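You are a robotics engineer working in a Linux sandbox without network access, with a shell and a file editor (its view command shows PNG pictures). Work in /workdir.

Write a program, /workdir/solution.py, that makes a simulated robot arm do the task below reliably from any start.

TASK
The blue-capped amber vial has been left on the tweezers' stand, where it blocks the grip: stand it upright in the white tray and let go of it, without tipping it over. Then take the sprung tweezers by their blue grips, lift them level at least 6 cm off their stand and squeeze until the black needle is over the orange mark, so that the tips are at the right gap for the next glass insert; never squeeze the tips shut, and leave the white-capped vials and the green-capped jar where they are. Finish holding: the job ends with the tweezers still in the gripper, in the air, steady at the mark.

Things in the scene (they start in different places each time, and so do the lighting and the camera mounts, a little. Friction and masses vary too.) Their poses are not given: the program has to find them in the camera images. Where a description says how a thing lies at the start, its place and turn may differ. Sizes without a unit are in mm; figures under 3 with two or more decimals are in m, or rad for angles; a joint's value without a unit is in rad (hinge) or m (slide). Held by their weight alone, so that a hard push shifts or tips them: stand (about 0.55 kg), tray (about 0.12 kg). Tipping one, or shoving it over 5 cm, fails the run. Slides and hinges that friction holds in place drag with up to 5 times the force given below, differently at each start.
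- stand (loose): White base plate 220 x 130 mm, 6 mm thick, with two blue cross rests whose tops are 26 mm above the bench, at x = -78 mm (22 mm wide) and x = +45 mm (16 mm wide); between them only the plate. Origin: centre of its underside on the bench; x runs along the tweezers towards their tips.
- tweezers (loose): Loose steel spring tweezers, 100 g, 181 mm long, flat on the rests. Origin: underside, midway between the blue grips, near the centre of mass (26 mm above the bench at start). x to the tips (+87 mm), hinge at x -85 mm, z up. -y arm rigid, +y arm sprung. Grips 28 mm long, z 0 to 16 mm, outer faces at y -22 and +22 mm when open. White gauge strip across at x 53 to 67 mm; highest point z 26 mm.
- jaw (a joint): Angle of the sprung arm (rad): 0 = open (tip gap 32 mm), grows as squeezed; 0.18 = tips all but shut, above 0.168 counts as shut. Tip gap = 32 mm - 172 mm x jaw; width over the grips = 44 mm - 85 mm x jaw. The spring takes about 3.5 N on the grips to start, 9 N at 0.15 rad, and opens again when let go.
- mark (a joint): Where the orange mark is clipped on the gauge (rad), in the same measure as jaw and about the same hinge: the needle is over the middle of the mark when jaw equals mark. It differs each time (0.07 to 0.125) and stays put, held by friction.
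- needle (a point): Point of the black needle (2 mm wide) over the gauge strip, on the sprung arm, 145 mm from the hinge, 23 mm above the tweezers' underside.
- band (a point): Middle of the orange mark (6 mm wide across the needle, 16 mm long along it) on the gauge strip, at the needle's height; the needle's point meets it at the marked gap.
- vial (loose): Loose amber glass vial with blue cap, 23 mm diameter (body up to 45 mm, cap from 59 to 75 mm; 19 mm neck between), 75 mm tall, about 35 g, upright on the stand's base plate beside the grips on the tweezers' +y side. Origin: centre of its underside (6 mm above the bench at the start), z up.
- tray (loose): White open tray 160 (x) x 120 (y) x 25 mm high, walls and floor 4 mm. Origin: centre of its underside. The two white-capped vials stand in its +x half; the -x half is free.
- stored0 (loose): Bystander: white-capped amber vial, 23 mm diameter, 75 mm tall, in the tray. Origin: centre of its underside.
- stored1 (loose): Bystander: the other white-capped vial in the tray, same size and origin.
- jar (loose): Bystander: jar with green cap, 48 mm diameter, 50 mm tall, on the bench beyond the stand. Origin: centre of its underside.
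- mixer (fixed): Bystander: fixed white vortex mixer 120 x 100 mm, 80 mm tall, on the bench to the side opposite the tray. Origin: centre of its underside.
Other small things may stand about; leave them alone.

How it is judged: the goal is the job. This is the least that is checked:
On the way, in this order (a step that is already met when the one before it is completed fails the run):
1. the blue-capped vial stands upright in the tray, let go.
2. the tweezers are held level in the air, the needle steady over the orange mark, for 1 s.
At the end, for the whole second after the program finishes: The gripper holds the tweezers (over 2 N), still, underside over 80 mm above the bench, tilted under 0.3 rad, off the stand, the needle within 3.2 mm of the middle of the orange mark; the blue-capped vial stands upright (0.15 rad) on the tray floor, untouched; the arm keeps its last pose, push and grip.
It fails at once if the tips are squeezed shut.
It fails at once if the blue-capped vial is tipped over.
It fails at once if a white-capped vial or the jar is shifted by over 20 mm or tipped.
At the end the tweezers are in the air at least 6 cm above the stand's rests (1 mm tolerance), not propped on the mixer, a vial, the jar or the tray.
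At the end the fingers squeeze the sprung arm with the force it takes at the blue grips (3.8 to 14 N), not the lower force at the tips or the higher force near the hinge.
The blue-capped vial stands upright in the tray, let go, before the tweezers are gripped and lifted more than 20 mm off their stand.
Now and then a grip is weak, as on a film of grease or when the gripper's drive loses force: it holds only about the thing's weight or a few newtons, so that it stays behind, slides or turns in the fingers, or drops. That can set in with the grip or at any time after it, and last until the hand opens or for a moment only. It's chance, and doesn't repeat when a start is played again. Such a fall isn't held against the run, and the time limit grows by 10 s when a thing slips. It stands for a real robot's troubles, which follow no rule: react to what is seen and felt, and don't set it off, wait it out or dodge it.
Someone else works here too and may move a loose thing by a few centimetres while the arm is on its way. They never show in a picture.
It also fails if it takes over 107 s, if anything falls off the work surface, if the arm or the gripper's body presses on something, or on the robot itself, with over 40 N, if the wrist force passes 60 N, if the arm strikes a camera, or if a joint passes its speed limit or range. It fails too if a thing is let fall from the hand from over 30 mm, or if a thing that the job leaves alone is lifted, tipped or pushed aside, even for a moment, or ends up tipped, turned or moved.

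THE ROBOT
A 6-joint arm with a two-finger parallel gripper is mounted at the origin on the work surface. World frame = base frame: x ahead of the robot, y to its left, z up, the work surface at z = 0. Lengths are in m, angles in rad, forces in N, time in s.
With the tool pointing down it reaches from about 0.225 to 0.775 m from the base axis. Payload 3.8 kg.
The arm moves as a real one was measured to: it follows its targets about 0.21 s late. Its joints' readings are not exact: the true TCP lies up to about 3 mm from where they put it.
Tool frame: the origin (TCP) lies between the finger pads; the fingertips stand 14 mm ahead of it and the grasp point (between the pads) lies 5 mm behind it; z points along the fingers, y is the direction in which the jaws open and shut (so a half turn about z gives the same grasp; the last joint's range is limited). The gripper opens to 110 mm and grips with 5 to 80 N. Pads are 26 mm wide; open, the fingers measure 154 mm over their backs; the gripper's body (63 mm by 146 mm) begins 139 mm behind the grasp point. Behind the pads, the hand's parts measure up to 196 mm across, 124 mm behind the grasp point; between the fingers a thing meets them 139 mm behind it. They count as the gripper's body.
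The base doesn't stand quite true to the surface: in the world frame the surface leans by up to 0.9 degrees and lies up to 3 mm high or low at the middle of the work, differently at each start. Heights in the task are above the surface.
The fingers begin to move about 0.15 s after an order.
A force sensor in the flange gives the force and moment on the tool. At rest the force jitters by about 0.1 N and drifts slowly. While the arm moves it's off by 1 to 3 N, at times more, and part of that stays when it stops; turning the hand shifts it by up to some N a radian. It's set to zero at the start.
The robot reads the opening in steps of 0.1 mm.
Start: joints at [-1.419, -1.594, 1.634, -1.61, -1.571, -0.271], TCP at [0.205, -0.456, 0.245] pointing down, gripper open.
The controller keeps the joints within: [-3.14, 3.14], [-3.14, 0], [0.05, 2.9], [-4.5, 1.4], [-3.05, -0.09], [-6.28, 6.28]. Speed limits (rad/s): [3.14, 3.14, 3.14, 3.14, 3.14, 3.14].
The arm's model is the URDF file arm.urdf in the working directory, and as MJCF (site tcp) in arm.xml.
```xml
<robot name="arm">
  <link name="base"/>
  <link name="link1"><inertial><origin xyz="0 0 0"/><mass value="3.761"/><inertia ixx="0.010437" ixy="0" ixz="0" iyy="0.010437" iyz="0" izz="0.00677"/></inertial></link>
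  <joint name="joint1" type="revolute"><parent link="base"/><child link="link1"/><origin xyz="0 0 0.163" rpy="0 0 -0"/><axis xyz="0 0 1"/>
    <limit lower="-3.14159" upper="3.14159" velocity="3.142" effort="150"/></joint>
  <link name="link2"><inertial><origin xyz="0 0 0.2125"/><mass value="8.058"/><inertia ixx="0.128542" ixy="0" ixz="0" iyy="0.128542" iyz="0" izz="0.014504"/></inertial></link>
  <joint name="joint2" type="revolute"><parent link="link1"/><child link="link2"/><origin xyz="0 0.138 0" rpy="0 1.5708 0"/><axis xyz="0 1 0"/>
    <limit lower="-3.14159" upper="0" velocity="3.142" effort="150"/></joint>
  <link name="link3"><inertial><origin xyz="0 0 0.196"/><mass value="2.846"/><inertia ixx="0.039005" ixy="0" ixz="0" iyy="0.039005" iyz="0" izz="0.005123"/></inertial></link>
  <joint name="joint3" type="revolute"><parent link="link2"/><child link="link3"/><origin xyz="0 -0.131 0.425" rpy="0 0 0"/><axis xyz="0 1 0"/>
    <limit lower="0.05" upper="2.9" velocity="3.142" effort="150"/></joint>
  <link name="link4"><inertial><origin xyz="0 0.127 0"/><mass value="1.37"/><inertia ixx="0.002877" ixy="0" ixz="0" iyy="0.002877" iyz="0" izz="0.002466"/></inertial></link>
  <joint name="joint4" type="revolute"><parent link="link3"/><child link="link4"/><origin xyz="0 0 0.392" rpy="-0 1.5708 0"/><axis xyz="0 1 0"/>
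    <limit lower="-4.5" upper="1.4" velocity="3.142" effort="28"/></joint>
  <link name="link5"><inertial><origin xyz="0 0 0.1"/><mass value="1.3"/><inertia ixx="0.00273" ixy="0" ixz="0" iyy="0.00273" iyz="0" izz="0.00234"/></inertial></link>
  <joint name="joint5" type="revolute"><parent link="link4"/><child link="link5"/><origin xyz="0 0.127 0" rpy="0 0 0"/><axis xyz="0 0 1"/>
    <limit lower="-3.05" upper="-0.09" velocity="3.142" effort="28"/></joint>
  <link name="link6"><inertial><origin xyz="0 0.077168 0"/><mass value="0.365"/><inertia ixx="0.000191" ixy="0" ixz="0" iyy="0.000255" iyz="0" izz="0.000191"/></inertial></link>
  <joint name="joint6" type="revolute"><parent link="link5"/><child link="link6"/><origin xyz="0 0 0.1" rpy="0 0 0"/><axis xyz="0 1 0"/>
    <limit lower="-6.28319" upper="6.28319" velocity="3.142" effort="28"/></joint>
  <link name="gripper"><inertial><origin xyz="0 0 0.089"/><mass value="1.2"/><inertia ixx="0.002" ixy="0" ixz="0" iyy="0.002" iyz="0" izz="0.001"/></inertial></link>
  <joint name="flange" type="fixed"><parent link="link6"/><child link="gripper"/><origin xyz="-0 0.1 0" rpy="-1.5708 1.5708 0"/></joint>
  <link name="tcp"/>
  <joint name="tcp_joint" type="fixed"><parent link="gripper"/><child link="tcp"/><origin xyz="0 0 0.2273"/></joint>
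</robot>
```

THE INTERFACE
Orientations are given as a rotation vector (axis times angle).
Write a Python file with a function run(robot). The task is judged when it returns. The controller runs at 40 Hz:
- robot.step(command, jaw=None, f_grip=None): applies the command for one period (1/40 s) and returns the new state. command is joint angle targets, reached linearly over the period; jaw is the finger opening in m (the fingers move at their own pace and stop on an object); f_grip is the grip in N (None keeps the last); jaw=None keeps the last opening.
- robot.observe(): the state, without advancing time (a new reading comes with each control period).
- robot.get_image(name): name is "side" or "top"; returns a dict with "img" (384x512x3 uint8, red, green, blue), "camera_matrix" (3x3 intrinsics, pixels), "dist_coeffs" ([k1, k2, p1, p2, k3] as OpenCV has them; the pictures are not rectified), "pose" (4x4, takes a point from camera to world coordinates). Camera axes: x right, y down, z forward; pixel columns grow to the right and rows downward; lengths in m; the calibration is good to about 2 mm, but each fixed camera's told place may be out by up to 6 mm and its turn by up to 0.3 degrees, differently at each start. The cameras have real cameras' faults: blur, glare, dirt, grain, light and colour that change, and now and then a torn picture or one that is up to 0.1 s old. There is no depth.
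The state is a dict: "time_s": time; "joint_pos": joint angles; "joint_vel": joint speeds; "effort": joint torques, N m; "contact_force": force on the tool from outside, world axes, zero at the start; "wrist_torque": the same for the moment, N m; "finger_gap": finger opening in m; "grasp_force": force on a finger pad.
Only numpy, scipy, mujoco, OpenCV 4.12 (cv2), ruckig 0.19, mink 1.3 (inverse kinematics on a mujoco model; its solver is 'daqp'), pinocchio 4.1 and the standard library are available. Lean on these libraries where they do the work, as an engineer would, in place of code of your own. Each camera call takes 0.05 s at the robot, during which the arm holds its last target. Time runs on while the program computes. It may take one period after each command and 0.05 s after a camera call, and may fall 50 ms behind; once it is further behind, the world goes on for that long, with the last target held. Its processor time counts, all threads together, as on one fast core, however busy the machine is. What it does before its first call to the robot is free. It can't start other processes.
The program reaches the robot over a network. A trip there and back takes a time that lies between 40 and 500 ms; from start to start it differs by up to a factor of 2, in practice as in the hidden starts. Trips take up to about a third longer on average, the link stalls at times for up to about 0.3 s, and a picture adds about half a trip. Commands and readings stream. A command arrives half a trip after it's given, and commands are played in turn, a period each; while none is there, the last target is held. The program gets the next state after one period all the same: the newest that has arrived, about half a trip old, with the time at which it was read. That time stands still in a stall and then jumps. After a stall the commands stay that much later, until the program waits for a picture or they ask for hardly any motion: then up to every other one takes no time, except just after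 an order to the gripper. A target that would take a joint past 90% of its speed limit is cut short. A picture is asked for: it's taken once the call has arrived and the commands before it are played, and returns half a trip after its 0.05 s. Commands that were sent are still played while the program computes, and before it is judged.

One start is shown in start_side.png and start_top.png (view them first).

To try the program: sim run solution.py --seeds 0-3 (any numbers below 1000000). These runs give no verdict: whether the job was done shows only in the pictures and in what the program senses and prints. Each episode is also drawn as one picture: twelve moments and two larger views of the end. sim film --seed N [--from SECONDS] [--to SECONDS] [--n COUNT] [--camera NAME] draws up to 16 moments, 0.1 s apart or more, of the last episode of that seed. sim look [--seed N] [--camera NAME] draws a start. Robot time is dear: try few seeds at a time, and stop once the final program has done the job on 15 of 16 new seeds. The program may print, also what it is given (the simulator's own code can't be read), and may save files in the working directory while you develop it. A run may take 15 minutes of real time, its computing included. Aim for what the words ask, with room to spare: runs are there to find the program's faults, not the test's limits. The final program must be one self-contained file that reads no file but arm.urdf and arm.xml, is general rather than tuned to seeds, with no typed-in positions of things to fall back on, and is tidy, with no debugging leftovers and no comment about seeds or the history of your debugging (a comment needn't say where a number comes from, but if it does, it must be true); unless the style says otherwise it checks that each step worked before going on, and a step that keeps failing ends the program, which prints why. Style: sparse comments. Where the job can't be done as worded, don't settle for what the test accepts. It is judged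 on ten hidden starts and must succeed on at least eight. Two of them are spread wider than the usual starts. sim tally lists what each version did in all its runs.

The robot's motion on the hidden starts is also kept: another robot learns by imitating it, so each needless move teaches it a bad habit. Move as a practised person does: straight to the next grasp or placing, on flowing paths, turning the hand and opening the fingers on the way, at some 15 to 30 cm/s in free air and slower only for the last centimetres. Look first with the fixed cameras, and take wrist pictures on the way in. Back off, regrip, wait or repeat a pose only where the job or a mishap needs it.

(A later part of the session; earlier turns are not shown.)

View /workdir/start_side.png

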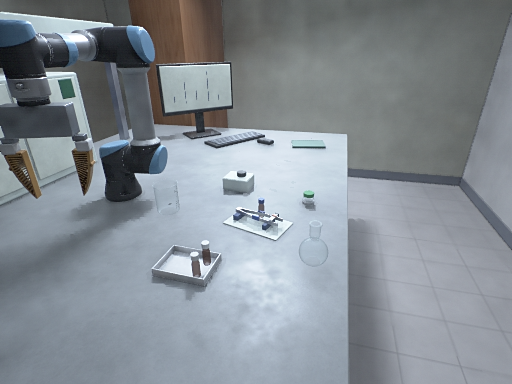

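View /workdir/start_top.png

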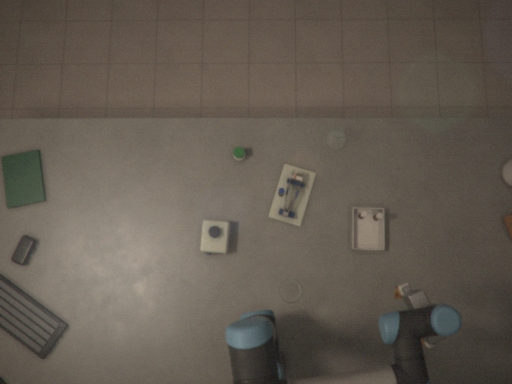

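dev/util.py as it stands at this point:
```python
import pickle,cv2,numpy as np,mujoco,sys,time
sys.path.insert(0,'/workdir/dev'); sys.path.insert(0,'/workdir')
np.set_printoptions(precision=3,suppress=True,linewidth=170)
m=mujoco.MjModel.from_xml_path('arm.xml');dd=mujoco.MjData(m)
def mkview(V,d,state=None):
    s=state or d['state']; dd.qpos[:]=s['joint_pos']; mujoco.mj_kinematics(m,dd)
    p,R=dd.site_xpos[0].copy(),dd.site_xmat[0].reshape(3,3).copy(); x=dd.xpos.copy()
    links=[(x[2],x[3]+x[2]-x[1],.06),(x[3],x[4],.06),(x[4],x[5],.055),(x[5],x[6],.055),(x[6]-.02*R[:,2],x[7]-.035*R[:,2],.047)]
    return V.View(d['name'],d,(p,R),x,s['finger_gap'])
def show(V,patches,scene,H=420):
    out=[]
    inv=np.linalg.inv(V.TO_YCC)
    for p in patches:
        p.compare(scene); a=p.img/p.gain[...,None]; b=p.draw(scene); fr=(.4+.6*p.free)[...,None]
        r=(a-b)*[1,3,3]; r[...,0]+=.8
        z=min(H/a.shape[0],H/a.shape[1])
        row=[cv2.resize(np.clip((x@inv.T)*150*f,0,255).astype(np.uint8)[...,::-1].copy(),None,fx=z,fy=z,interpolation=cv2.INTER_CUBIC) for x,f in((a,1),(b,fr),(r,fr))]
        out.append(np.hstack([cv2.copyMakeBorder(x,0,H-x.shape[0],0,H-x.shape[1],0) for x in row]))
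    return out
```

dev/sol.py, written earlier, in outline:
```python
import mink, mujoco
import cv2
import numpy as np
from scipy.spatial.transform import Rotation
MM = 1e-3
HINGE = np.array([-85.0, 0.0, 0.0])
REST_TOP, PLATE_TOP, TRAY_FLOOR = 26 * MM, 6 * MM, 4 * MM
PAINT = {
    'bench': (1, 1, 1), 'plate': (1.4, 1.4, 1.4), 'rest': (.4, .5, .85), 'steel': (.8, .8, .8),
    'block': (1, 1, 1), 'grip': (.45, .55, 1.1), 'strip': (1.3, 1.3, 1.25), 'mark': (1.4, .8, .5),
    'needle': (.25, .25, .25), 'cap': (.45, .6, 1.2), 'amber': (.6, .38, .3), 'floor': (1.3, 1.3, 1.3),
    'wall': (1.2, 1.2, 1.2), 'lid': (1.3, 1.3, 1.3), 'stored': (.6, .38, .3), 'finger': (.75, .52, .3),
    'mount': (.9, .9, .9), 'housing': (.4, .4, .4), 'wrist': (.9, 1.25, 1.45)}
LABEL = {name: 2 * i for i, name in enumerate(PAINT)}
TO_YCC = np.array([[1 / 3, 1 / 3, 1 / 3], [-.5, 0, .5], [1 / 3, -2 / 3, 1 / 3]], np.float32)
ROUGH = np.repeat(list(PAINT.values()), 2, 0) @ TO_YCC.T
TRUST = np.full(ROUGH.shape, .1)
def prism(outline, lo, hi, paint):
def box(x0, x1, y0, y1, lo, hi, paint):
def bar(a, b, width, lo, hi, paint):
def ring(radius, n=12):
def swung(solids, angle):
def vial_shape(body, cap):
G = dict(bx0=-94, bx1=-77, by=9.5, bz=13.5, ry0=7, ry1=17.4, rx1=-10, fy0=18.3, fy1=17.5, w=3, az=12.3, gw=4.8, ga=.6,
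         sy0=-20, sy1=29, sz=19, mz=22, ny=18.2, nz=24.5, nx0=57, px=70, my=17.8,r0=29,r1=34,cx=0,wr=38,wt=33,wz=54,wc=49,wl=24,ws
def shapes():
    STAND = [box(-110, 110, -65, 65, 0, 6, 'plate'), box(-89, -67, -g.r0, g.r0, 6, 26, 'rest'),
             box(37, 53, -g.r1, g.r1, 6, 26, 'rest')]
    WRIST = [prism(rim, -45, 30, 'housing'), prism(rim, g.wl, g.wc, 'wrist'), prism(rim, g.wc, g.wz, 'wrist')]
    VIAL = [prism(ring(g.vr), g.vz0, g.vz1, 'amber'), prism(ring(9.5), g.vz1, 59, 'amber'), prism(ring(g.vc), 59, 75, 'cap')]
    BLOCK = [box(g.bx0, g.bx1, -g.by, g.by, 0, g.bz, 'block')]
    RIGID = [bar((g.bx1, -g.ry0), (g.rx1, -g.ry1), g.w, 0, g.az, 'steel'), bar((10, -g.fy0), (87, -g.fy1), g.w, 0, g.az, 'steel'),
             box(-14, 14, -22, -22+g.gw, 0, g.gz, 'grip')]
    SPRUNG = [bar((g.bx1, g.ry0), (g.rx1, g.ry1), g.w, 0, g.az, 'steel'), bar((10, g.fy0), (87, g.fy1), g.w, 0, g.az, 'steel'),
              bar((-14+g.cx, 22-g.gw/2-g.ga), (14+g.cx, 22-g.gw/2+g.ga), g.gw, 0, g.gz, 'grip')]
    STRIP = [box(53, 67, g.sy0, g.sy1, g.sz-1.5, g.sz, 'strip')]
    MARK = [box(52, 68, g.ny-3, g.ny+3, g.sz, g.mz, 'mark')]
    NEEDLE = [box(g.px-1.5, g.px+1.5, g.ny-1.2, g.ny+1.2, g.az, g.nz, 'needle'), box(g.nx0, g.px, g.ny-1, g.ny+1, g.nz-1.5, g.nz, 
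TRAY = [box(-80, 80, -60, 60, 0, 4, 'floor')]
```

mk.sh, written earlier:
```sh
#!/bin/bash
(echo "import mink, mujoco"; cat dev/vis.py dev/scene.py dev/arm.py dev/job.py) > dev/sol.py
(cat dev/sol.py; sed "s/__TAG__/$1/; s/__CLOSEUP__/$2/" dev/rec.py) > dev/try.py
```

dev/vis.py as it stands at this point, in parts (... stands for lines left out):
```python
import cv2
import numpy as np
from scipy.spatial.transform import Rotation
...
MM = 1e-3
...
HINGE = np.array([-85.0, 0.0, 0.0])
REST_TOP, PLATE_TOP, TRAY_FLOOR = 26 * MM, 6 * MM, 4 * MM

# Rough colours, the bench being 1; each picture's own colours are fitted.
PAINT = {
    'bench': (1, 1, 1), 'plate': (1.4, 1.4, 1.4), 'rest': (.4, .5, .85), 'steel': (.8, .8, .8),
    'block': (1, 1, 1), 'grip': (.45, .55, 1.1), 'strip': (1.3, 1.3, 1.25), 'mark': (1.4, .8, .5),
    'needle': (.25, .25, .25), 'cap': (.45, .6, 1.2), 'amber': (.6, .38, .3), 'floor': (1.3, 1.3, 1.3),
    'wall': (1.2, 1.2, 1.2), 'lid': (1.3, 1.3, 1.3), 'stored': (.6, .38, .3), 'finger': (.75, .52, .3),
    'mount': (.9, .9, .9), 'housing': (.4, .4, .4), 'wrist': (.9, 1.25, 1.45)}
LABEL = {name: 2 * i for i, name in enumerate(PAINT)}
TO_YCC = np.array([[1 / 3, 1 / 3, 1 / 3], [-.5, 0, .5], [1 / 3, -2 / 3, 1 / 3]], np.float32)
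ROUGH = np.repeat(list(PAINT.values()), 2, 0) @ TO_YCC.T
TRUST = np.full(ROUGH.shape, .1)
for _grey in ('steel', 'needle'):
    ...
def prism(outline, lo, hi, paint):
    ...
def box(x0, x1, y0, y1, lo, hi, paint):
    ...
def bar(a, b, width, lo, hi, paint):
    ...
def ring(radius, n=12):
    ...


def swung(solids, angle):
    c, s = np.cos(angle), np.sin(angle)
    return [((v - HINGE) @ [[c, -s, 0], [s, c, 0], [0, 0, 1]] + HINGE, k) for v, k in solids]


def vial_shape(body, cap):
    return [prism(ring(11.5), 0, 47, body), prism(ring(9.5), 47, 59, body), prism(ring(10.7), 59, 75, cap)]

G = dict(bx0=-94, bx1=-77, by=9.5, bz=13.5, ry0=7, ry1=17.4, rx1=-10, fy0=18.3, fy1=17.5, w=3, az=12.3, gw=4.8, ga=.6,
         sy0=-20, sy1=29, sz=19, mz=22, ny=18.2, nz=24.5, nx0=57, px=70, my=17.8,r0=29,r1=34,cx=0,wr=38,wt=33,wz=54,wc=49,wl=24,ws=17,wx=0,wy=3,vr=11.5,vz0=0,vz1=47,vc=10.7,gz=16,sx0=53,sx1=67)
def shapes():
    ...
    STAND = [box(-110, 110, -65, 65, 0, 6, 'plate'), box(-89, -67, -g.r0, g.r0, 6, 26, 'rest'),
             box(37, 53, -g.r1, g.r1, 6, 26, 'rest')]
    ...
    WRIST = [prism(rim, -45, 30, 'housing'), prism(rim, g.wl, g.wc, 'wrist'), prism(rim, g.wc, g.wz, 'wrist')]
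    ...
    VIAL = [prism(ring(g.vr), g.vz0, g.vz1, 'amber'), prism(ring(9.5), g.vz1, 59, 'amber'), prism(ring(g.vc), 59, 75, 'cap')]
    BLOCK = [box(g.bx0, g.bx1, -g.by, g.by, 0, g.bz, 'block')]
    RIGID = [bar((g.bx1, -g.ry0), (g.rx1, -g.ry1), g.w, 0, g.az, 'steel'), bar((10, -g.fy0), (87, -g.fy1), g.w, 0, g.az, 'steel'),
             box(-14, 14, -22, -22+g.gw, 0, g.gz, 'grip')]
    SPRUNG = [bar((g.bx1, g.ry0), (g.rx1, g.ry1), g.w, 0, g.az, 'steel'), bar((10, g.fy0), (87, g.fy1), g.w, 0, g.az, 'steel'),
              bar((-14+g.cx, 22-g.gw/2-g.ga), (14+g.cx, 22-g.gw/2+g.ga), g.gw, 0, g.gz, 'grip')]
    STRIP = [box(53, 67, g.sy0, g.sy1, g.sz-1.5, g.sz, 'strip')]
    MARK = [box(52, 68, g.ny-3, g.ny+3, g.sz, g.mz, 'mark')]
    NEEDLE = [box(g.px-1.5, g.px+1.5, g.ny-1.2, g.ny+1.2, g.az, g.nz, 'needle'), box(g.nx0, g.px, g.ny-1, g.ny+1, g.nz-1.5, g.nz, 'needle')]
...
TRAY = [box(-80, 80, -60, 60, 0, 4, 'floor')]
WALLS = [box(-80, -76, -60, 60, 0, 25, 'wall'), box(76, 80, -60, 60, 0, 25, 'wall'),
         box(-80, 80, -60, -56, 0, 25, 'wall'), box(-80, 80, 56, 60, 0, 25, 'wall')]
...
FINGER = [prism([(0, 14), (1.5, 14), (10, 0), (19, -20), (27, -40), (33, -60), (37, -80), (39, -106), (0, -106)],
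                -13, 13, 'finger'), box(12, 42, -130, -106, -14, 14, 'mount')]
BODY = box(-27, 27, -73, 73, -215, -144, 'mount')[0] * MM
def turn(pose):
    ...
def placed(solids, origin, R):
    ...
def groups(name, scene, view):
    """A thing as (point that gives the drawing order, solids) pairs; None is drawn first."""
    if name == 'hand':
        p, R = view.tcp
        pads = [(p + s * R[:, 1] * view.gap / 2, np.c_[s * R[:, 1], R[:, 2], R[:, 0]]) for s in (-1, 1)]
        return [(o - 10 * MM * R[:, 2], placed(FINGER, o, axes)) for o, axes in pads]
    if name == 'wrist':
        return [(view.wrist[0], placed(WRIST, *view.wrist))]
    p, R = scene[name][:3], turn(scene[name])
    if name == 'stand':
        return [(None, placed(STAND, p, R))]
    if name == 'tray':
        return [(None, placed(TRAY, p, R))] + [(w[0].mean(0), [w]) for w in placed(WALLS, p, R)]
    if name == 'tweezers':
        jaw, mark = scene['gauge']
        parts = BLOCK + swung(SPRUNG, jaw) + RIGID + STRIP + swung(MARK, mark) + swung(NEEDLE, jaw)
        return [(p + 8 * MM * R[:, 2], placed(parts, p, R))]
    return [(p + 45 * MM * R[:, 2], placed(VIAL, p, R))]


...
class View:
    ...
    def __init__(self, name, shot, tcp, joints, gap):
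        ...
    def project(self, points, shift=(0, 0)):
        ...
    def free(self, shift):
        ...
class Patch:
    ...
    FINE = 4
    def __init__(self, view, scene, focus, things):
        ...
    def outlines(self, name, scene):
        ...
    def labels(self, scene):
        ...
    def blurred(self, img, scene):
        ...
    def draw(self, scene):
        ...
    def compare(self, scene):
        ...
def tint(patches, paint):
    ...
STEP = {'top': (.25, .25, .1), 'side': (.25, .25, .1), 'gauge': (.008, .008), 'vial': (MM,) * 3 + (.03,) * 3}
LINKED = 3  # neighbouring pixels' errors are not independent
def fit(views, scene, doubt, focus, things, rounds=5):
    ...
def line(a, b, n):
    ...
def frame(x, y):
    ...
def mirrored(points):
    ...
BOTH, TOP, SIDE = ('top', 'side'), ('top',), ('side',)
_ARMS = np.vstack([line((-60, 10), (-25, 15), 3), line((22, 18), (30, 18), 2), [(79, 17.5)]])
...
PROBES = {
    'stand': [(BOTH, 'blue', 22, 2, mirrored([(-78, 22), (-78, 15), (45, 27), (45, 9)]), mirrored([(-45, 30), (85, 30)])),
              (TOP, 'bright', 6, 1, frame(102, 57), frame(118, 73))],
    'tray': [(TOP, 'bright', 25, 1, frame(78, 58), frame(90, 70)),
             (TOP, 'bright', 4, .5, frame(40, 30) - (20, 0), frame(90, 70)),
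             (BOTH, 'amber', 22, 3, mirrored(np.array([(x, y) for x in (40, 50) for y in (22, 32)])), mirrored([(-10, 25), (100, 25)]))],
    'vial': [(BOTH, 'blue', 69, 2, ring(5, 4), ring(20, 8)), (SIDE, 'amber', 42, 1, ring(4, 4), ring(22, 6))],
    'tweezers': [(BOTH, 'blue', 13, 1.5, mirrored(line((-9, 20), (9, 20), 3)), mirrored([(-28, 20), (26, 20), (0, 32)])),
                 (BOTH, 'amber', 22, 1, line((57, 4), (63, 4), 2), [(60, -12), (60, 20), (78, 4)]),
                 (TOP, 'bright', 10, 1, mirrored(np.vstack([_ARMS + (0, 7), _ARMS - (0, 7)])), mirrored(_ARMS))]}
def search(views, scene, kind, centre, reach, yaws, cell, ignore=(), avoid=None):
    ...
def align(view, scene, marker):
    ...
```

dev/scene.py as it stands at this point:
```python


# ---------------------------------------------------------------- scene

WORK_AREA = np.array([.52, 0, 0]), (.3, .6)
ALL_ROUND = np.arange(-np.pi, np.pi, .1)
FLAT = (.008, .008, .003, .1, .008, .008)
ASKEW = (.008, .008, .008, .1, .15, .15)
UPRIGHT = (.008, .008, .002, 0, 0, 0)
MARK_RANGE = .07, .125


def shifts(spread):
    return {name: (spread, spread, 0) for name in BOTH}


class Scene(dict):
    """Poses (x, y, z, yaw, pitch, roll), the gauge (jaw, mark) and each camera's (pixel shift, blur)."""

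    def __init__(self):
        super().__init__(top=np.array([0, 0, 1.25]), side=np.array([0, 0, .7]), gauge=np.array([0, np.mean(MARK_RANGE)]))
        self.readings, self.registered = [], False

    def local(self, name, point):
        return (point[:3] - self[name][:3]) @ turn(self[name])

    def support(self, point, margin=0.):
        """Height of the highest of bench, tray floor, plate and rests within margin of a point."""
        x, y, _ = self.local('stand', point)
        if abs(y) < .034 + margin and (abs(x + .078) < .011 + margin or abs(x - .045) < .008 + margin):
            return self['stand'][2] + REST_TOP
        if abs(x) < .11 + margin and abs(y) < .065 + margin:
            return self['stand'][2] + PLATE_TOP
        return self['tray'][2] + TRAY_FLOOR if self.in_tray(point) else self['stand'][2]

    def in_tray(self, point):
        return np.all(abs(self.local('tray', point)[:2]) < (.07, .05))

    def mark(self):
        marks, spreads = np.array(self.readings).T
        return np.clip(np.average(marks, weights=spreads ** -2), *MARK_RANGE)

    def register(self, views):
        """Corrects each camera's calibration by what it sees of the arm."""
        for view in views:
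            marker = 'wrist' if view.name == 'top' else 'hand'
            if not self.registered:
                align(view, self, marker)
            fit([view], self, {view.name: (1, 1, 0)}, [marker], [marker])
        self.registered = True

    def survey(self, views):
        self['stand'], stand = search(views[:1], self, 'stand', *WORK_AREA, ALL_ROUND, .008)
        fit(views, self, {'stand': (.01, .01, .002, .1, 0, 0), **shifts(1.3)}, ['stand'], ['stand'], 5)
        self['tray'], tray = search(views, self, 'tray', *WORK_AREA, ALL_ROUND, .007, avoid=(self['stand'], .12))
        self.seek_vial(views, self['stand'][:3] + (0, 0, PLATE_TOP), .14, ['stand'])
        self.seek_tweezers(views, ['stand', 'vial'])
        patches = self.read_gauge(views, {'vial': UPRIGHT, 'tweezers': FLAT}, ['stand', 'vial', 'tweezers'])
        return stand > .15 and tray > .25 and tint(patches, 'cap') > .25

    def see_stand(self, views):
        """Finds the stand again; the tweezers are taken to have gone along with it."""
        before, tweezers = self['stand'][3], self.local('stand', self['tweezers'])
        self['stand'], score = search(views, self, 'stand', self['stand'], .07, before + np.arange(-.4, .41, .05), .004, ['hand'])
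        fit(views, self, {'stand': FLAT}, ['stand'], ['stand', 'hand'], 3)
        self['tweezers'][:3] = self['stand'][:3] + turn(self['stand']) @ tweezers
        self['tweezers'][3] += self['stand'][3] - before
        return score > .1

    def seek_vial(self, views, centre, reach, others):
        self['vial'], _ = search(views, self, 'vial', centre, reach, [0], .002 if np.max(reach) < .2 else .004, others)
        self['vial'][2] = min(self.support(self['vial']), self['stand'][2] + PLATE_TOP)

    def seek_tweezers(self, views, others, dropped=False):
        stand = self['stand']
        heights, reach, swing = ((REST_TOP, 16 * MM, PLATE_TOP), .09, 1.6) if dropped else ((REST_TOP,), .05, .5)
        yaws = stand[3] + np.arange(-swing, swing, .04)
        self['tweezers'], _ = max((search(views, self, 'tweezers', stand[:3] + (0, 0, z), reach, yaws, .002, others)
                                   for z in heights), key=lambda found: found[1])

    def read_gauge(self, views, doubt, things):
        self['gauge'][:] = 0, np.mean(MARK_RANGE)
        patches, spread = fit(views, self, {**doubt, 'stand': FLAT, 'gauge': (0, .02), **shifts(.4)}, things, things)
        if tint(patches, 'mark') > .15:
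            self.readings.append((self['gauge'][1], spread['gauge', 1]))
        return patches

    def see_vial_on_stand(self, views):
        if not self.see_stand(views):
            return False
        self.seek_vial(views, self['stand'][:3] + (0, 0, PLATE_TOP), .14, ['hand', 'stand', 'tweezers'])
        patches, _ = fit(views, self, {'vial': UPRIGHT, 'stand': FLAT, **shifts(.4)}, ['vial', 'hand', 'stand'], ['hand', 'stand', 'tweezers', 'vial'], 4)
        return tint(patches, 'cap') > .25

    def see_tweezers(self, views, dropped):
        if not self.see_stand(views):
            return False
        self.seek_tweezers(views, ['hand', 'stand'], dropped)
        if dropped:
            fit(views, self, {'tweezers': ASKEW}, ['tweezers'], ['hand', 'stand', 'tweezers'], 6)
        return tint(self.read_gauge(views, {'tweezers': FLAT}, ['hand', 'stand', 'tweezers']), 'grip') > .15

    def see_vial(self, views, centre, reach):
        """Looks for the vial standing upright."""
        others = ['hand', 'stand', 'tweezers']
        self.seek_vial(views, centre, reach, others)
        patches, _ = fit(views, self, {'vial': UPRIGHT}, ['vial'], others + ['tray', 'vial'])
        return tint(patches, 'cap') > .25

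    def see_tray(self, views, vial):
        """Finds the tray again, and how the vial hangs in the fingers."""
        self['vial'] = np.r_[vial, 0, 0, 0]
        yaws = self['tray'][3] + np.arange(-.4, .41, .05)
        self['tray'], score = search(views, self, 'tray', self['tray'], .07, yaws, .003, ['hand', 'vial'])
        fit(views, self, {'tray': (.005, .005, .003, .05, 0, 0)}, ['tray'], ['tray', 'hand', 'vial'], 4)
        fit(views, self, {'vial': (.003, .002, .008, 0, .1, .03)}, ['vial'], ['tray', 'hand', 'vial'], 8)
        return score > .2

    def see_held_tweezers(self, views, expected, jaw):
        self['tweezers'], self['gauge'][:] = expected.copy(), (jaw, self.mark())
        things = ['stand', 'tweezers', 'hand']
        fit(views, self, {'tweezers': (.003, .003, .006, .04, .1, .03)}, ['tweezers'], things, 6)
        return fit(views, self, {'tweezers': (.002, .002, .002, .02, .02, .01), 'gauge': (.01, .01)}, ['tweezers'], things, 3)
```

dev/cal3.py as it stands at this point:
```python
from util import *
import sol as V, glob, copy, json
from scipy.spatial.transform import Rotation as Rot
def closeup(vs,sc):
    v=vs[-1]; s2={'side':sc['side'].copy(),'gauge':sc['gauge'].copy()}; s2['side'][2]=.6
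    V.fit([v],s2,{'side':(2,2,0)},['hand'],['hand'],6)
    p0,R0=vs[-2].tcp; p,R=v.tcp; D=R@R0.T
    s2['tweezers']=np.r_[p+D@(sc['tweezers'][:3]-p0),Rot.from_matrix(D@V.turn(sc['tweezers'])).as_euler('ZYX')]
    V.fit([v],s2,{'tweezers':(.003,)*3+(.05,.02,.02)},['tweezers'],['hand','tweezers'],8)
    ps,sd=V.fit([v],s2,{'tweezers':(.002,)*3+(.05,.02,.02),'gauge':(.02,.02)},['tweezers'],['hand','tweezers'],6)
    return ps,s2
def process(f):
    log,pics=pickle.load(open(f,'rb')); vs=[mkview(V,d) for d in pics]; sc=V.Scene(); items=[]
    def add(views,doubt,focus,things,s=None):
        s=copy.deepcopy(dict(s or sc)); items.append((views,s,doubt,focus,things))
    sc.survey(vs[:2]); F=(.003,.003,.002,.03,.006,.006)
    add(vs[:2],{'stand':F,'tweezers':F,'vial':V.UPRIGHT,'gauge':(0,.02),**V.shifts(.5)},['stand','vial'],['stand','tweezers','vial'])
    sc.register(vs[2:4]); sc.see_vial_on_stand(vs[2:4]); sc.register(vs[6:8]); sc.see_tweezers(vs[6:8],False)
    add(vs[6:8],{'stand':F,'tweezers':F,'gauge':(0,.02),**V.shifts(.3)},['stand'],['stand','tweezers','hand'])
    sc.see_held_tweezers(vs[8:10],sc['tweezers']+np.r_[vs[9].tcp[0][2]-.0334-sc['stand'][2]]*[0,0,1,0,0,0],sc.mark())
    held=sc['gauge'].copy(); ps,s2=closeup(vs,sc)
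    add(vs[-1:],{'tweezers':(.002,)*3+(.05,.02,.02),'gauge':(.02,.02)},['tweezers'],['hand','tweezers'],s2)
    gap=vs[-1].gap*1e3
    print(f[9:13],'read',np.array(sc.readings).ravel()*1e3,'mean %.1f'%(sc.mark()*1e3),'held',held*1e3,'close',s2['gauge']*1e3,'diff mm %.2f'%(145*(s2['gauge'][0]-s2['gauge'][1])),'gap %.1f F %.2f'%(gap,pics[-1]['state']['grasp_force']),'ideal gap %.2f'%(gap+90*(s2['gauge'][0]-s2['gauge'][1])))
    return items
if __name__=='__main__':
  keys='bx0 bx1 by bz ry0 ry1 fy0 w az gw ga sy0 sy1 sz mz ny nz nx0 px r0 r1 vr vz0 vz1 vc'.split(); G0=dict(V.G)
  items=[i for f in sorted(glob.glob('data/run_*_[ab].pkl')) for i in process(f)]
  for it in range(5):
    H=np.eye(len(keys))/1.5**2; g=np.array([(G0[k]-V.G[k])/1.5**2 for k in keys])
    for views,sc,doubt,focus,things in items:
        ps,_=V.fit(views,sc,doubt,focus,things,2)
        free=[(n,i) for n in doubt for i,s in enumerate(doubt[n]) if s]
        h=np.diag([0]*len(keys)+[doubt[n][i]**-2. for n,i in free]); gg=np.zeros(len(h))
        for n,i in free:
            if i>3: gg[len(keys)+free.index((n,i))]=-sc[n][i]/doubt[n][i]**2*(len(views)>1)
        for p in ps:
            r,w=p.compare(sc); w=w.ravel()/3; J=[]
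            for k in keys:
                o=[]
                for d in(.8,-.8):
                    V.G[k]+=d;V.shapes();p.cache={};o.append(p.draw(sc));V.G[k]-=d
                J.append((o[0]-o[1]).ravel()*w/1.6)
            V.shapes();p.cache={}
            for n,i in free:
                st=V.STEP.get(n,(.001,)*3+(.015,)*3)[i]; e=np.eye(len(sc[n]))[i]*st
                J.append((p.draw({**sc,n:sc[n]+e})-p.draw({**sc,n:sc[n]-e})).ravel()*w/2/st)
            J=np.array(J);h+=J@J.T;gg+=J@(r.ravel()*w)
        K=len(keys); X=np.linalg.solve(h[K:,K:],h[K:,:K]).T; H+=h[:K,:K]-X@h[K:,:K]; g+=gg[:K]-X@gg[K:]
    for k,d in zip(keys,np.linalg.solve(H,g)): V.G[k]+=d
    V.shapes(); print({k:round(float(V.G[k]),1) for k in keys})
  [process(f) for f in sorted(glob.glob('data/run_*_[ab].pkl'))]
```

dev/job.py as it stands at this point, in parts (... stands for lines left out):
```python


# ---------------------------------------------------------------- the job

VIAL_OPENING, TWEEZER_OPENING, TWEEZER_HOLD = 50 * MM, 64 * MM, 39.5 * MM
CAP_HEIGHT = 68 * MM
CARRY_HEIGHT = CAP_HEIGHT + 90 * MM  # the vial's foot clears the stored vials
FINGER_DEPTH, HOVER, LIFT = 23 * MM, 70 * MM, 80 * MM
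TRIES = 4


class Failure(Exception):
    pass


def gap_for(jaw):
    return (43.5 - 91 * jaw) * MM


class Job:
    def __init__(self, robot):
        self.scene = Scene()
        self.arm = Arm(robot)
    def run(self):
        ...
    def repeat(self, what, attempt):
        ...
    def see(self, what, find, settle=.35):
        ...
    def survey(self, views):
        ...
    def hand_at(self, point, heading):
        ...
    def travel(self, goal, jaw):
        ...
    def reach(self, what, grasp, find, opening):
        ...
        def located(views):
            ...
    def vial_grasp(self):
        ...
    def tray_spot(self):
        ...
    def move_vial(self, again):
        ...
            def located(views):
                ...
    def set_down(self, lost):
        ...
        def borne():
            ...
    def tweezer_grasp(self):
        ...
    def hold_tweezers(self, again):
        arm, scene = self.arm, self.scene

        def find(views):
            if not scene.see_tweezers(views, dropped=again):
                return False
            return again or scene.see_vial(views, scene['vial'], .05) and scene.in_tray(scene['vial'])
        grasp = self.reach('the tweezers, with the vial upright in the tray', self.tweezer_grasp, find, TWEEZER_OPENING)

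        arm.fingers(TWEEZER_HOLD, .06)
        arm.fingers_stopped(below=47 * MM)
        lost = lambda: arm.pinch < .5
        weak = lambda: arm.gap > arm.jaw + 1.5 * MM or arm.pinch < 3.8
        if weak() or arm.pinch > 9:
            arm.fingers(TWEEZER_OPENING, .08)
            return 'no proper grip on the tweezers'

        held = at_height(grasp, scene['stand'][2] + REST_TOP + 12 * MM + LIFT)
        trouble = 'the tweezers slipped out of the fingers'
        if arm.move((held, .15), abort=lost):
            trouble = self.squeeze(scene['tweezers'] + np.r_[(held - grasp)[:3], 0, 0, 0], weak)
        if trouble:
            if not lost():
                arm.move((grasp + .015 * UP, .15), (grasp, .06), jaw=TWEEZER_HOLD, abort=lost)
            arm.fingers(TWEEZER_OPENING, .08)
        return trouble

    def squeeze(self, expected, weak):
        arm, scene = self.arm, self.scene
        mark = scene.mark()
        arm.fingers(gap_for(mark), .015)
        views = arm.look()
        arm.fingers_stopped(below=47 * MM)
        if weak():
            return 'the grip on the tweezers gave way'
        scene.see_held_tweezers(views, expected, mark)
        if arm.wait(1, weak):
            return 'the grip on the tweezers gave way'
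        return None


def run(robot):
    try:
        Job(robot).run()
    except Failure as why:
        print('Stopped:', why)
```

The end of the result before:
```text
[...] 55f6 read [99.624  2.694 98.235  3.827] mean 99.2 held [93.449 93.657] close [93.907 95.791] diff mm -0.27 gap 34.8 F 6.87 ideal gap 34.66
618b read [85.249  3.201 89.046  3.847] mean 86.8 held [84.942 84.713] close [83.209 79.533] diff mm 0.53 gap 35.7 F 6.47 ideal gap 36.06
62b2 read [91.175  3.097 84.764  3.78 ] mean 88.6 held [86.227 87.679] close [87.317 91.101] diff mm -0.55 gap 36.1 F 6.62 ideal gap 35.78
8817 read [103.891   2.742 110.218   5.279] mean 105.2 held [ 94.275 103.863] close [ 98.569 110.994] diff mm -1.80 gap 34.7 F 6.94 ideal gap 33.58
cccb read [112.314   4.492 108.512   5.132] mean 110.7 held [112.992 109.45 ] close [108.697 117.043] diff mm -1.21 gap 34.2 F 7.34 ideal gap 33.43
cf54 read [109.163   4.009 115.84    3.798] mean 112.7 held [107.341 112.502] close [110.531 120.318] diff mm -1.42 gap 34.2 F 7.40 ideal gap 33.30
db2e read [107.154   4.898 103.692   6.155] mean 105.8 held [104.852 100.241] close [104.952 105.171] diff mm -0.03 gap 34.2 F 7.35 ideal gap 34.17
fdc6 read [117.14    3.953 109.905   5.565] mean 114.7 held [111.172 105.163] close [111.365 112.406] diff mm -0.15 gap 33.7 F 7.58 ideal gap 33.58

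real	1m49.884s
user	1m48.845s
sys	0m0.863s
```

```bash
cd /workdir; python - <<'E'
s=open('dev/vis.py').read()
i=s.index("def vial_shape"); j=s.index("TRAY = [")
s=s[:i]+'''STAND = [box(-110, 110, -65, 65, 0, 6, 'plate'), box(-89, -67, -29.5, 29.5, 6, 26, 'rest'),
         box(37, 53, -33.3, 33.3, 6, 26, 'rest')]
BLOCK = [box(-93.1, -76.7, -10, 10, 0, 13.6, 'block')]
RIGID = [bar((-76.7, -7.3), (-10, -18.3), 3.8, 0, 11.4, 'steel'), bar((10, -19.1), (87, -17.5), 3.8, 0, 11.4, 'steel'),
         box(-14, 14, -22, -17.7, 0, 16, 'grip'), box(53, 67, -23.4, 26.5, 18.3, 19.8, 'strip')]
SPRUNG = [bar((-76.7, 7.3), (-10, 18.3), 3.8, 0, 11.4, 'steel'), bar((10, 19.1), (87, 17.5), 3.8, 0, 11.4, 'steel'),
          bar((-14, 18.6), (14, 21), 4.3, 0, 16, 'grip')]
MARK = [box(52, 68, 15.3, 21.3, 19.8, 22.3, 'mark')]
NEEDLE = [box(68.5, 71.5, 17.1, 19.5, 11.4, 25.9, 'needle'), box(57.9, 70, 17.3, 19.3, 24.4, 25.9, 'needle')]
VIAL = [prism(ring(10.8), 3.5, 46.5, 'amber'), prism(ring(9.5), 46.5, 59, 'amber'), prism(ring(10.3), 59, 75, 'cap')]
'''+s[j:]
s=s.replace("RIGID + STRIP + swung","RIGID + swung")
s=s.replace("""* MM


def turn(""","""* MM
# The last wrist housing and its blue cap, which is bevelled and cut at a slant.
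WRIST = [prism(ring(38, 20) + (0, 3), *part) for part in ((-45, 30, 'housing'), (24, 49, 'wrist'), (49, 54, 'wrist'))]
WRIST[1][0][:20, 2] -= ring(17, 20)[:, 0]
WRIST[2][0][20:, :2] = ring(33, 20) + (0, 3)


def turn(""")
s=s.replace(""" 'lid': (1.3, 1.3, 1.3), 'stored': (.6, .38, .3),""","")
open('dev/vis.py','w').write(s)

s=open('dev/scene.py').read()
i=s.index("    def see_held_tweezers")
s=s[:i]+'''    def see_held_tweezers(self, views, jaw):
        """Refines the pose of the held tweezers; returns by how much the needle has passed the mark (rad)."""
        self['gauge'][:] = jaw, self.mark()
        things = ['stand', 'tweezers', 'hand']
        fit(views, self, {'tweezers': (.003, .003, .01, .04, .2, .02)}, ['tweezers'], things, 10)
        patches, _ = fit(views, self, {'tweezers': (.002, .002, .002, .02, .02, .01), 'gauge': (.01, .01)}, ['tweezers'], things, 4)
        self.patches=patches
        return self['gauge'][0] - self['gauge'][1] if tint(patches, 'mark') > .1 else None
'''
open('dev/scene.py','w').write(s)
E
dev/mk.sh c False
cat > dev/t6.py <<'E'
from util import *
import sol as V, glob, copy
for f in sorted(glob.glob('data/run_*_[ab].pkl')):
    log,pics=pickle.load(open(f,'rb')); vs=[mkview(V,d) for d in pics]; sc=V.Scene()
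    sc.survey(vs[:2]); sc.register(vs[2:4]); sc.see_vial_on_stand(vs[2:4]); sc.register(vs[6:8]); sc.see_tweezers(vs[6:8],False)
    dd.qpos[:]=log[pics[8]['i']-60]['q']; 
    z0=min(mkview(V,pics[7],s).tcp[0][2] for s in log[pics[7]['i']:pics[8]['i']:6])
    e=sc['tweezers']+np.r_[vs[9].tcp[0][2]-z0]*[0,0,1,0,0,0]; out=[]
    for dz,dp in((0,0),(.008,0),(.016,0),(0,.15),(0,-.15),(0,.3),(0,-.3),(.01,.5)):
        sc['tweezers']=e+[0,0,dz,0,dp,0]; r=sc.see_held_tweezers(vs[8:10],(43.1-vs[9].gap*1e3)/85); d=sc['tweezers']-e
        P=sc.patches[1]
        out.append('%5.1f %5.2f m%4.2f s%4.2f|'%(d[2]*1e3,d[4],V.tint([P],'mark'),P.table[V.LABEL['steel']+1,0,0]/P.table[0,0,0]))
    print(f[9:13],*out)
E
export OMP_NUM_THREADS=1 OPENBLAS_NUM_THREADS=1; python dev/t6.py
```

```text
01f4  -0.1 -0.01 m0.35 s0.50|  -0.2 -0.01 m0.35 s0.50|   5.7 -0.01 m0.17 s0.55|  -0.2 -0.01 m0.34 s0.50|  -0.3 -0.01 m0.35 s0.50|  -0.3  0.22 m0.11 s0.83|  -0.6 -0.03 m0.32 s0.54|   4.4  0.43 m0.11 s0.98|
55f6  -0.2 -0.02 m0.46 s0.86|   0.2 -0.00 m0.45 s0.85|  11.4  0.13 m0.35 s0.94|   0.5  0.00 m0.45 s0.85|  -0.3 -0.03 m0.45 s0.86|   0.4  0.26 m0.16 s0.93|   0.7 -0.25 m0.04 s1.20|   8.0  0.39 m0.15 s0.87|
618b   1.1 -0.01 m0.52 s0.82|   1.0 -0.01 m0.52 s0.80|  10.1 -0.07 m-0.24 s1.11|   3.7  0.09 m0.43 s0.98|  -0.5 -0.08 m0.44 s0.92|   0.5  0.22 m0.16 s1.20|   1.0 -0.27 m-0.28 s1.00|   2.1  0.50 m0.04 s1.09|
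62b2   0.3 -0.00 m0.33 s0.56|   0.1 -0.01 m0.33 s0.55|   3.2 -0.08 m0.17 s0.74|  -0.2 -0.01 m0.33 s0.56|  -0.0 -0.01 m0.33 s0.56|  -1.5  0.11 m0.13 s0.88|  -1.5 -0.10 m0.27 s0.74|  -0.2  0.25 m0.08 s0.96|
8817   3.0  0.01 m0.46 s0.47|   2.7  0.01 m0.45 s0.47|  11.6  0.05 m0.15 s0.68|   2.9  0.01 m0.45 s0.47|   2.7  0.01 m0.45 s0.47|   2.1  0.04 m0.32 s0.58|   2.2 -0.08 m0.18 s0.68|   3.4  0.44 m0.04 s1.09|
cccb   0.8  0.01 m0.36 s0.48|   0.9  0.00 m0.35 s0.48|   1.5  0.01 m0.34 s0.47|   0.7  0.00 m0.36 s0.48|   0.6 -0.00 m0.35 s0.48|   0.7  0.26 m0.07 s1.02|  -1.2 -0.15 m0.18 s0.79|   2.1  0.29 m0.07 s1.03|
cf54   0.2 -0.02 m0.39 s0.47|   0.3 -0.02 m0.39 s0.46|  10.2 -0.03 m0.11 s0.51|   0.0 -0.02 m0.39 s0.48|   0.5 -0.02 m0.39 s0.46|  -2.4  0.03 m0.23 s0.67|   1.0 -0.17 m0.12 s0.77|   1.7  0.33 m0.09 s1.09|
db2e   0.1 -0.01 m0.26 s0.48|   0.2 -0.00 m0.26 s0.47|   6.8  0.11 m0.28 s0.55|   1.1  0.20 m0.10 s0.95|  -0.1 -0.01 m0.27 s0.49|   1.7  0.31 m0.09 s0.96|  -2.3 -0.25 m0.08 s0.86|   2.7  0.32 m0.09 s0.94|
fdc6  -1.1 -0.02 m0.40 s0.68|  -1.0 -0.02 m0.39 s0.68|  -0.5 -0.01 m0.39 s0.67|  -1.2 -0.01 m0.40 s0.69|  -1.1 -0.02 m0.39 s0.68|  -2.1  0.23 m0.11 s1.05|  -2.4 -0.06 m0.38 s0.71|   0.2  0.34 m0.08 s1.08|
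```

```bash
cd /workdir; python - <<'E'
s=open('dev/scene.py').read()
i=s.index("    def see_held_tweezers")
s=s[:i]+'''    def see_held_tweezers(self, views, jaw):
        """Refines the held tweezers' pose and gauge; False if they don't show near the pose they had."""
        self['gauge'][:] = jaw, self.mark()
        things = ['stand', 'tweezers', 'hand']
        fit(views, self, {'tweezers': (.003, .003, .01, .04, .2, .02)}, ['tweezers'], things, 8)
        (_, side), _ = fit(views, self, {'tweezers': (.002, .002, .002, .02, .02, .01), 'gauge': (.01, .01)},
                           ['tweezers'], things, 4)
        return tint([side], 'mark') > .2 or side.table[LABEL['steel'] + 1, 0, 0] < .6 * side.table[0, 0, 0]
'''
open('dev/scene.py','w').write(s)
s=open('dev/job.py').read()
s=s.replace("(43.5 - 91 * jaw) * MM","(43 - 85 * jaw) * MM").replace("def gap_for(jaw):\n",'def gap_for(jaw):\n    """Finger opening for an angle of the sprung arm; the pads give by about 1 mm."""\n')
s=s.replace("70 * MM, 80 * MM","70 * MM, 85 * MM")
i=s.index("    def squeeze("); j=s.index("def run(robot)")
s=s[:i]+'''    def squeeze(self, weak, again):
        """Squeezes to the mark and checks by feel and by eye that the tweezers are steady there."""
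        arm, scene = self.arm, self.scene
        lifted, jaw = scene['tweezers'].copy(), scene.mark()
        for _ in range(3):
            arm.fingers(gap_for(jaw), .02)
            before = scene['tweezers'].copy()
            views = arm.look()
            if weak():
                return 'the grip on the tweezers gave way'
            seen = scene.see_held_tweezers(views, jaw)
            if arm.wait(.3, weak):
                return 'the grip on the tweezers gave way'
            pose, past = scene['tweezers'], scene['gauge'][0] - scene['gauge'][1]
            if not seen:
                scene['tweezers'] = before
            elif pose[2] < lifted[2] - 10 * MM or abs(pose[4]) > .18:
                return 'the tweezers slid in the fingers'
            elif abs(past) > .013:
                jaw = np.clip(jaw - .6 * past, *MARK_RANGE)
            elif pose[2] > before[2] - 4 * MM and abs(pose[4] - before[4]) < .07:
                print(f'Holding the tweezers {(pose[2] - scene["stand"][2]) / MM:.0f} mm above the bench, pitched {pose[4]:+.2f} rad, '
                      f'with {arm.pinch:.1f} N; the needle is {145 * past:+.1f} mm from the mark at {scene.mark():.3f} rad.')
                return None
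        if not seen and not again:
            return 'the tweezers do not show where they should be'
        print('Holding the tweezers with a steady grip, but the cameras could not confirm the needle.')
        return None


'''+s[j:]
s=s.replace("""            trouble = self.squeeze(scene['tweezers'] + np.r_[(held - grasp)[:3], 0, 0, 0], weak)
""","""            scene['tweezers'] += np.r_[turn(scene['tweezers'])[:, 1] * 4 * MM + (held - grasp)[:3], .03, 0, 0]
            trouble = self.squeeze(weak, again)
""")
s=s.replace("""        if arm.move((held, .15), abort=lost):
            scene['tweezers'] +=""","""        if arm.move((held, .15), abort=lost):
            # Squeezing draws the rigid arm in towards the middle.
            scene['tweezers'] +=""")
open('dev/job.py','w').write(s)
E
dev/mk.sh c True; sim run dev/try.py --seeds 9-16 | cut -c1-190
```

```text
seed 9: ran (27.38 s, 0.54 s of it while the program computed)
  peaks (forces smoothed over 0.04 s; joint_speed as a share of its limit): {'wrist_N': 10.81, 'joint_speed': 0.38}
  printed:
    ID 431e
      survey True tweezers [600.   52.5  25.8 101.1   9.2   9.4] vial [583.3  90.7   5.4   0.    0.    0. ] tray [ 632.  -224.     0.    58.4    0.     0. ] gauge [  0.  114.6]
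      see_vial_on_stand True vial [578.7  90.1   1.8   0.    0.    0. ] stand [592.7  47.7  -4.3  50.6   9.5   7.5] top [-0.3 -1.6  1.2] side [-1.5 -1.   0.7]
      see_tray True tray [ 630.2 -234.5    1.6   48.7    0.     0. ] vial [ 595.5 -224.4   88.3    0.    -2.5  -20. ]
      see_tweezers True tweezers [595.3  53.3  22.2  76.3  -0.8  10.3] gauge [  0.  108.8] top [ 0.  -1.6  1.2] side [-1.5 -0.9  0.7]
      see_vial True vial [ 595.2 -236.6    0.8    0.     0.     0. ]
      see_held_tweezers True tweezers [594.   57.9 106.7 151.5   7.8   8.8] gauge [109.5 107.1]
    Holding the tweezers 111 mm above the bench, pitched +0.01 rad, with 7.6 N; the needle is +0.3 mm from the mark at 0.112 rad.
    done 22.375 mark 0.1121 gap 33.7 pinch 7.6
seed 10: ran (26.83 s, 0.9 s of it while the program computed)
  peaks (forces smoothed over 0.04 s; joint_speed as a share of its limit): {'wrist_N': 11.34, 'joint_speed': 0.5}
  printed:
    ID 562d
      survey True tweezers [ 505.6  -53.2   23.5 -256.7    5.4   15.8] vial [517.9  -7.2   3.4   0.    0.    0. ] tray [457.  301.    0.   58.4   0.    0. ] gauge [ 0.  95.9]
      see_vial_on_stand True vial [521.  -11.3   3.8   0.    0.    0. ] stand [ 509.8  -53.7   -3.8 -300.     3.8   10.6] top [0.4 1.  1.2] side [-0.7 -2.7  0.7]
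      see_tray True tray [457.2 296.8  -1.4  69.4   0.    0. ] vial [422.3 297.7  91.3   0.  -26.1 -20.4]
      see_tweezers True tweezers [ 509.4  -61.4   26.6 -267.3    2.6   16. ] gauge [ 0. 93.] top [-0.5  1.   1.2] side [-0.4 -2.7  0.7]
      see_vial True vial [424.2 293.8   4.4   0.    0.    0. ]
      see_held_tweezers True tweezers [ 506.8  -56.6  106.7 -264.3   -8.     7.6] gauge [87.8 98.7]
    Holding the tweezers 109 mm above the bench, pitched -0.01 rad, with 6.6 N; the needle is -1.6 mm from the mark at 0.095 rad.
    done 22.1 mark 0.0951 gap 35.1 pinch 6.6
seed 11: ran (28.68 s, 0.64 s of it while the program computed)
  peaks (forces smoothed over 0.04 s; joint_speed as a share of its limit): {'wrist_N': 5.12, 'joint_speed': 0.46}
  printed:
    ID 28a5
      survey True tweezers [ 489.3  103.5   22.2 -146.5    5.6    6.2] vial [476.9  59.1   3.6   0.    0.    0. ] tray [618.  287.    0.  -41.6   0.    0. ] gauge [  0.  120.8]
      see_vial_on_stand True vial [485.9  61.3   2.3   0.    0.    0. ] stand [ 504.7  101.2   -4.2 -111.8   -3.9  -16.6] top [1.2 3.5 1.2] side [-1.1 -1.3  0.7]
      see_tray True tray [634.3 289.2  -2.6  42.4   0.    0. ] vial [581.2 288.2  86.9   0.   32.7  14.3]
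      see_tweezers True tweezers [ 497.7  104.1   17.4 -142.7    5.9    7. ] gauge [  0.  121.2] top [0.5 3.  1.2] side [-0.8 -1.6  0.7]
      see_vial True vial [602.2 288.   -3.5   0.    0.    0. ]
      see_held_tweezers True tweezers [ 498.2  109.9  103.3 -117.4  -34.3   54.3] gauge [107.9 111.7]
    Holding the tweezers 111 mm above the bench, pitched -0.03 rad, with 7.7 N; the needle is -0.6 mm from the mark at 0.121 rad.
    done 23.375 mark 0.1210 gap 32.9 pinch 7.7
seed 12: ran (26.47 s, 0.69 s of it while the program computed)
  peaks (forces smoothed over 0.04 s; joint_speed as a share of its limit): {'wrist_N': 7.98, 'joint_speed': 0.37}
  printed:
    ID e670
      survey True tweezers [ 617.3  -44.    26.9 -429.8  -15.2    6.2] vial [646.1  -6.9   7.3   0.    0.    0. ] tray [ 520.  -329.     0.   -41.6    0.     0. ] gauge [ 0. 78.]
      see_vial_on_stand True vial [651.1  -1.7   4.5   0.    0.    0. ] stand [ 626.2  -37.9   -1.3 -398.7  -23.4  -18.5] top [-0.1 -0.   1.2] side [-2.3 -1.1  0.7]
      see_tray True tray [ 515.8 -330.2   -0.7    7.8    0.     0. ] vial [ 484.4 -330.3   91.3    0.    29.8    4. ]
      see_tweezers True tweezers [ 622.5  -42.5   24.7 -424.3   -3.4    9.1] gauge [ 0.  78.2] top [-1.  -0.1  1.2] side [-2.1 -1.3  0.7]
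      see_vial True vial [ 479.3 -328.3    3.2    0.     0.     0. ]
      see_held_tweezers True tweezers [ 622.9  -39.4  106.5 -397.1  -33.4   22. ] gauge [76.6 77.6]
    Holding the tweezers 109 mm above the bench, pitched -0.03 rad, with 6.2 N; the needle is -0.1 mm from the mark at 0.078 rad.
    done 21.6667 mark 0.0781 gap 36.5 pinch 6.2
seed 13: ran (27.71 s, 0.46 s of it while the program computed)
  peaks (forces smoothed over 0.04 s; joint_speed as a share of its limit): {'wrist_N': 14.47, 'joint_speed': 0.48}
  printed:
    ID 55fd
      survey True tweezers [ 513.   -60.7   25.6 -118.5   14.7   19.5] vial [533.  -21.    5.4   0.    0.    0. ] tray [ 583.  -308.     0.   -41.6    0.     0. ] gauge [ 0.  87.5]
      see_vial_on_stand True vial [532.2 -22.5   2.5   0.    0.    0. ] stand [518.9 -66.5  -4.5 -69.2   5.9  -1.6] top [-0.8 -1.3  1.2] side [-1.  -2.   0.7]
      see_tray True tray [ 579.3 -320.4    0.8  -23.9    0.     0. ] vial [ 546.  -306.2   90.8    0.     8.5   -9.1]
      see_tweezers True tweezers [ 513.   -60.1   21.4 -125.7    9.1   17.1] gauge [ 0. 88.] top [-0.2 -1.2  1.2] side [-1.2 -2.   0.7]
      see_vial True vial [ 544.8 -320.6    0.7    0.     0.     0. ]
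      see_held_tweezers True tweezers [513.1 -56.  107.2 -82.5   5.8  16.5] gauge [87.4 88.1]
    Holding the tweezers 112 mm above the bench, pitched +0.01 rad, with 6.7 N; the needle is -0.1 mm from the mark at 0.088 rad.
    done 22.9167 mark 0.0878 gap 35.7 pinch 6.7
seed 14: ran (26.89 s, 0.59 s of it while the program computed)
  peaks (forces smoothed over 0.04 s; joint_speed as a share of its limit): {'wrist_N': 5.89, 'joint_speed': 0.34}
  printed:
    ID 41ae
      survey True tweezers [637.7  48.5  26.3 228.6  -0.   10. ] vial [601.1  81.2   6.3   0.    0.    0. ] tray [471.  224.    0.  -41.6   0.    0. ] gauge [  0.  108.5]
      see_vial_on_stand True vial [603.4  77.5   6.    0.    0.    0. ] stand [637.4  43.5   1.7 200.3  -2.2 -10.4] top [-1.   1.2  1.2] side [-1.3  1.   0.7]
      see_tray True tray [468.2 224.   -2.6  -5.9   0.    0. ] vial [435.6 225.4  87.    0.   12.3  -4.6]
      see_tweezers True tweezers [639.9  45.   24.3 225.   -3.8   7.4] gauge [  0.  107.8] top [-1.   1.1  1.2] side [-1.2  0.6  0.7]
      see_vial True vial [433.9 224.4  -0.2   0.    0.    0. ]
      see_held_tweezers True tweezers [638.   48.3 110.8 282.3  -4.4  -2. ] gauge [108.5 110.8]
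    Holding the tweezers 110 mm above the bench, pitched -0.00 rad, with 7.2 N; the needle is -0.3 mm from the mark at 0.108 rad.
    done 21.775 mark 0.1083 gap 33.9 pinch 7.2
seed 15: ran (44.03 s, 1.36 s of it while the program computed)
  peaks (forces smoothed over 0.04 s; joint_speed as a share of its limit): {'wrist_N': 13.56, 'joint_speed': 0.43}
  printed:
    ID 30db
      survey True tweezers [ 537.6   16.3   21.9 -188.7    6.9   10.9] vial [543.6  61.6   3.    0.    0.    0. ] tray [436.  336.    0.   58.4   0.    0. ] gauge [ 0.  81.1]
      see_vial_on_stand True vial [549.4  58.6   3.1   0.    0.    0. ] stand [ 542.7   15.7   -3.2 -171.3   -7.1  -21. ] top [-0.3  1.1  1.2] side [-0.5 -0.2  0.7]
      see_tray True tray [438.5 344.   -2.6  80.3   0.    0. ] vial [401.5 334.2  88.3   0.   -3.6 -17. ]
      see_tweezers True tweezers [ 543.6    9.5   21.9 -191.    -2.8    9.3] gauge [ 0.  79.1] top [-1.1  1.1  1.2] side [-0.3 -0.4  0.7]
      see_vial True vial [404.6 340.3  -0.5   0.    0.    0. ]
      see_held_tweezers False tweezers [ 543.4   11.9  106.2 -153.4  -14.    38. ] gauge [78.8 79.5]
      see_held_tweezers False tweezers [ 543.3   11.7  106.4 -152.6   -9.7   32.9] gauge [77.6 79. ]
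      see_held_tweezers False tweezers [ 543.4   11.7  106.3 -150.   -13.8   35.5] gauge [77.7 79.2]
    25.9 s: the tweezers do not show where they should be
      see_tweezers True tweezers [ 543.5   10.5   21.5 -205.6  -19.2  146.7] gauge [ 0.  71.6] top [-0.9  1.1  1.2] side [-0.3 -0.4  0.7]
      see_tweezers True tweezers [ 543.1    9.5   21.  -203.9   -6.    41.3] gauge [ 0.  79.3] top [-0.9  1.   1.2] side [-0.3 -0.4  0.7]
      see_held_tweezers False tweezers [ 543.3   11.7  106.8 -153.3  -13.4   37.9] gauge [74.8 77.5]
      see_held_tweezers False tweezers [ 543.5   12.   106.6 -163.1  -16.6   36.5] gauge [76.7 76.1]
      see_held_tweezers False tweezers [ 543.5   12.   106.5 -162.2  -16.6   35. ] gauge [76.7 76.4]
    Holding the tweezers with a steady grip, but the cameras could not confirm the needle.
    done 39.1583 mark 0.0780 gap 36.5 pinch 6.3
seed 16: ran (28.28 s, 0.84 s of it while the program computed)
  peaks (forces smoothed over 0.04 s; joint_speed as a share of its limit): {'wrist_N': 12.22, 'joint_speed': 0.34}
  printed:
    ID 2272
      survey True tweezers [637.2 100.2  25.  154.   -3.7   5. ] vial [617.8 145.7   5.    0.    0.    0. ] tray [ 576.  -273.     0.    58.4    0.     0. ] gauge [  0.  110.1]
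      see_vial_on_stand True vial [621.8 151.    5.2   0.    0.    0. ] stand [637.9 109.3  -0.4 120.1   0.8 -20.7] top [3.2 1.1 1.2] side [-1.3  0.2  0.7]
      see_tray True tray [ 580.  -269.5    1.2  106.     0.     0. ] vial [ 539.2 -275.2   88.5    0.    -0.5  -16.7]
      see_tweezers True tweezers [640.8 103.1  24.1 161.5   0.4   3.1] gauge [  0.  110.1] top [2.5 1.1 1.2] side [-1.1 -0.   0.7]
      see_vial True vial [ 543.8 -274.     4.     0.     0.     0. ]
      see_held_tweezers True tweezers [639.1 107.2 112.1 214.8   4.   30. ] gauge [106.5 107.2]
    Holding the tweezers 112 mm above the bench, pitched +0.00 rad, with 7.3 N; the needle is -0.1 mm from the mark at 0.110 rad.
    done 23.05 mark 0.1101 gap 33.8 pinch 7.3
seed 9 drawn, picture: /workdir/pics/film_20_9.png
seed 10 drawn, picture: /workdir/pics/film_20_10.png
seed 11 drawn, picture: /workdir/pics/film_20_11.png
seed 12 drawn, picture: /workdir/pics/film_20_12.png
seed 13 drawn, picture: /workdir/pics/film_20_13.png
seed 14 drawn, picture: /workdir/pics/film_20_14.png
seed 15 drawn, picture: /workdir/pics/film_20_15.png
seed 16 drawn, picture: /workdir/pics/film_20_16.png
8 run
```

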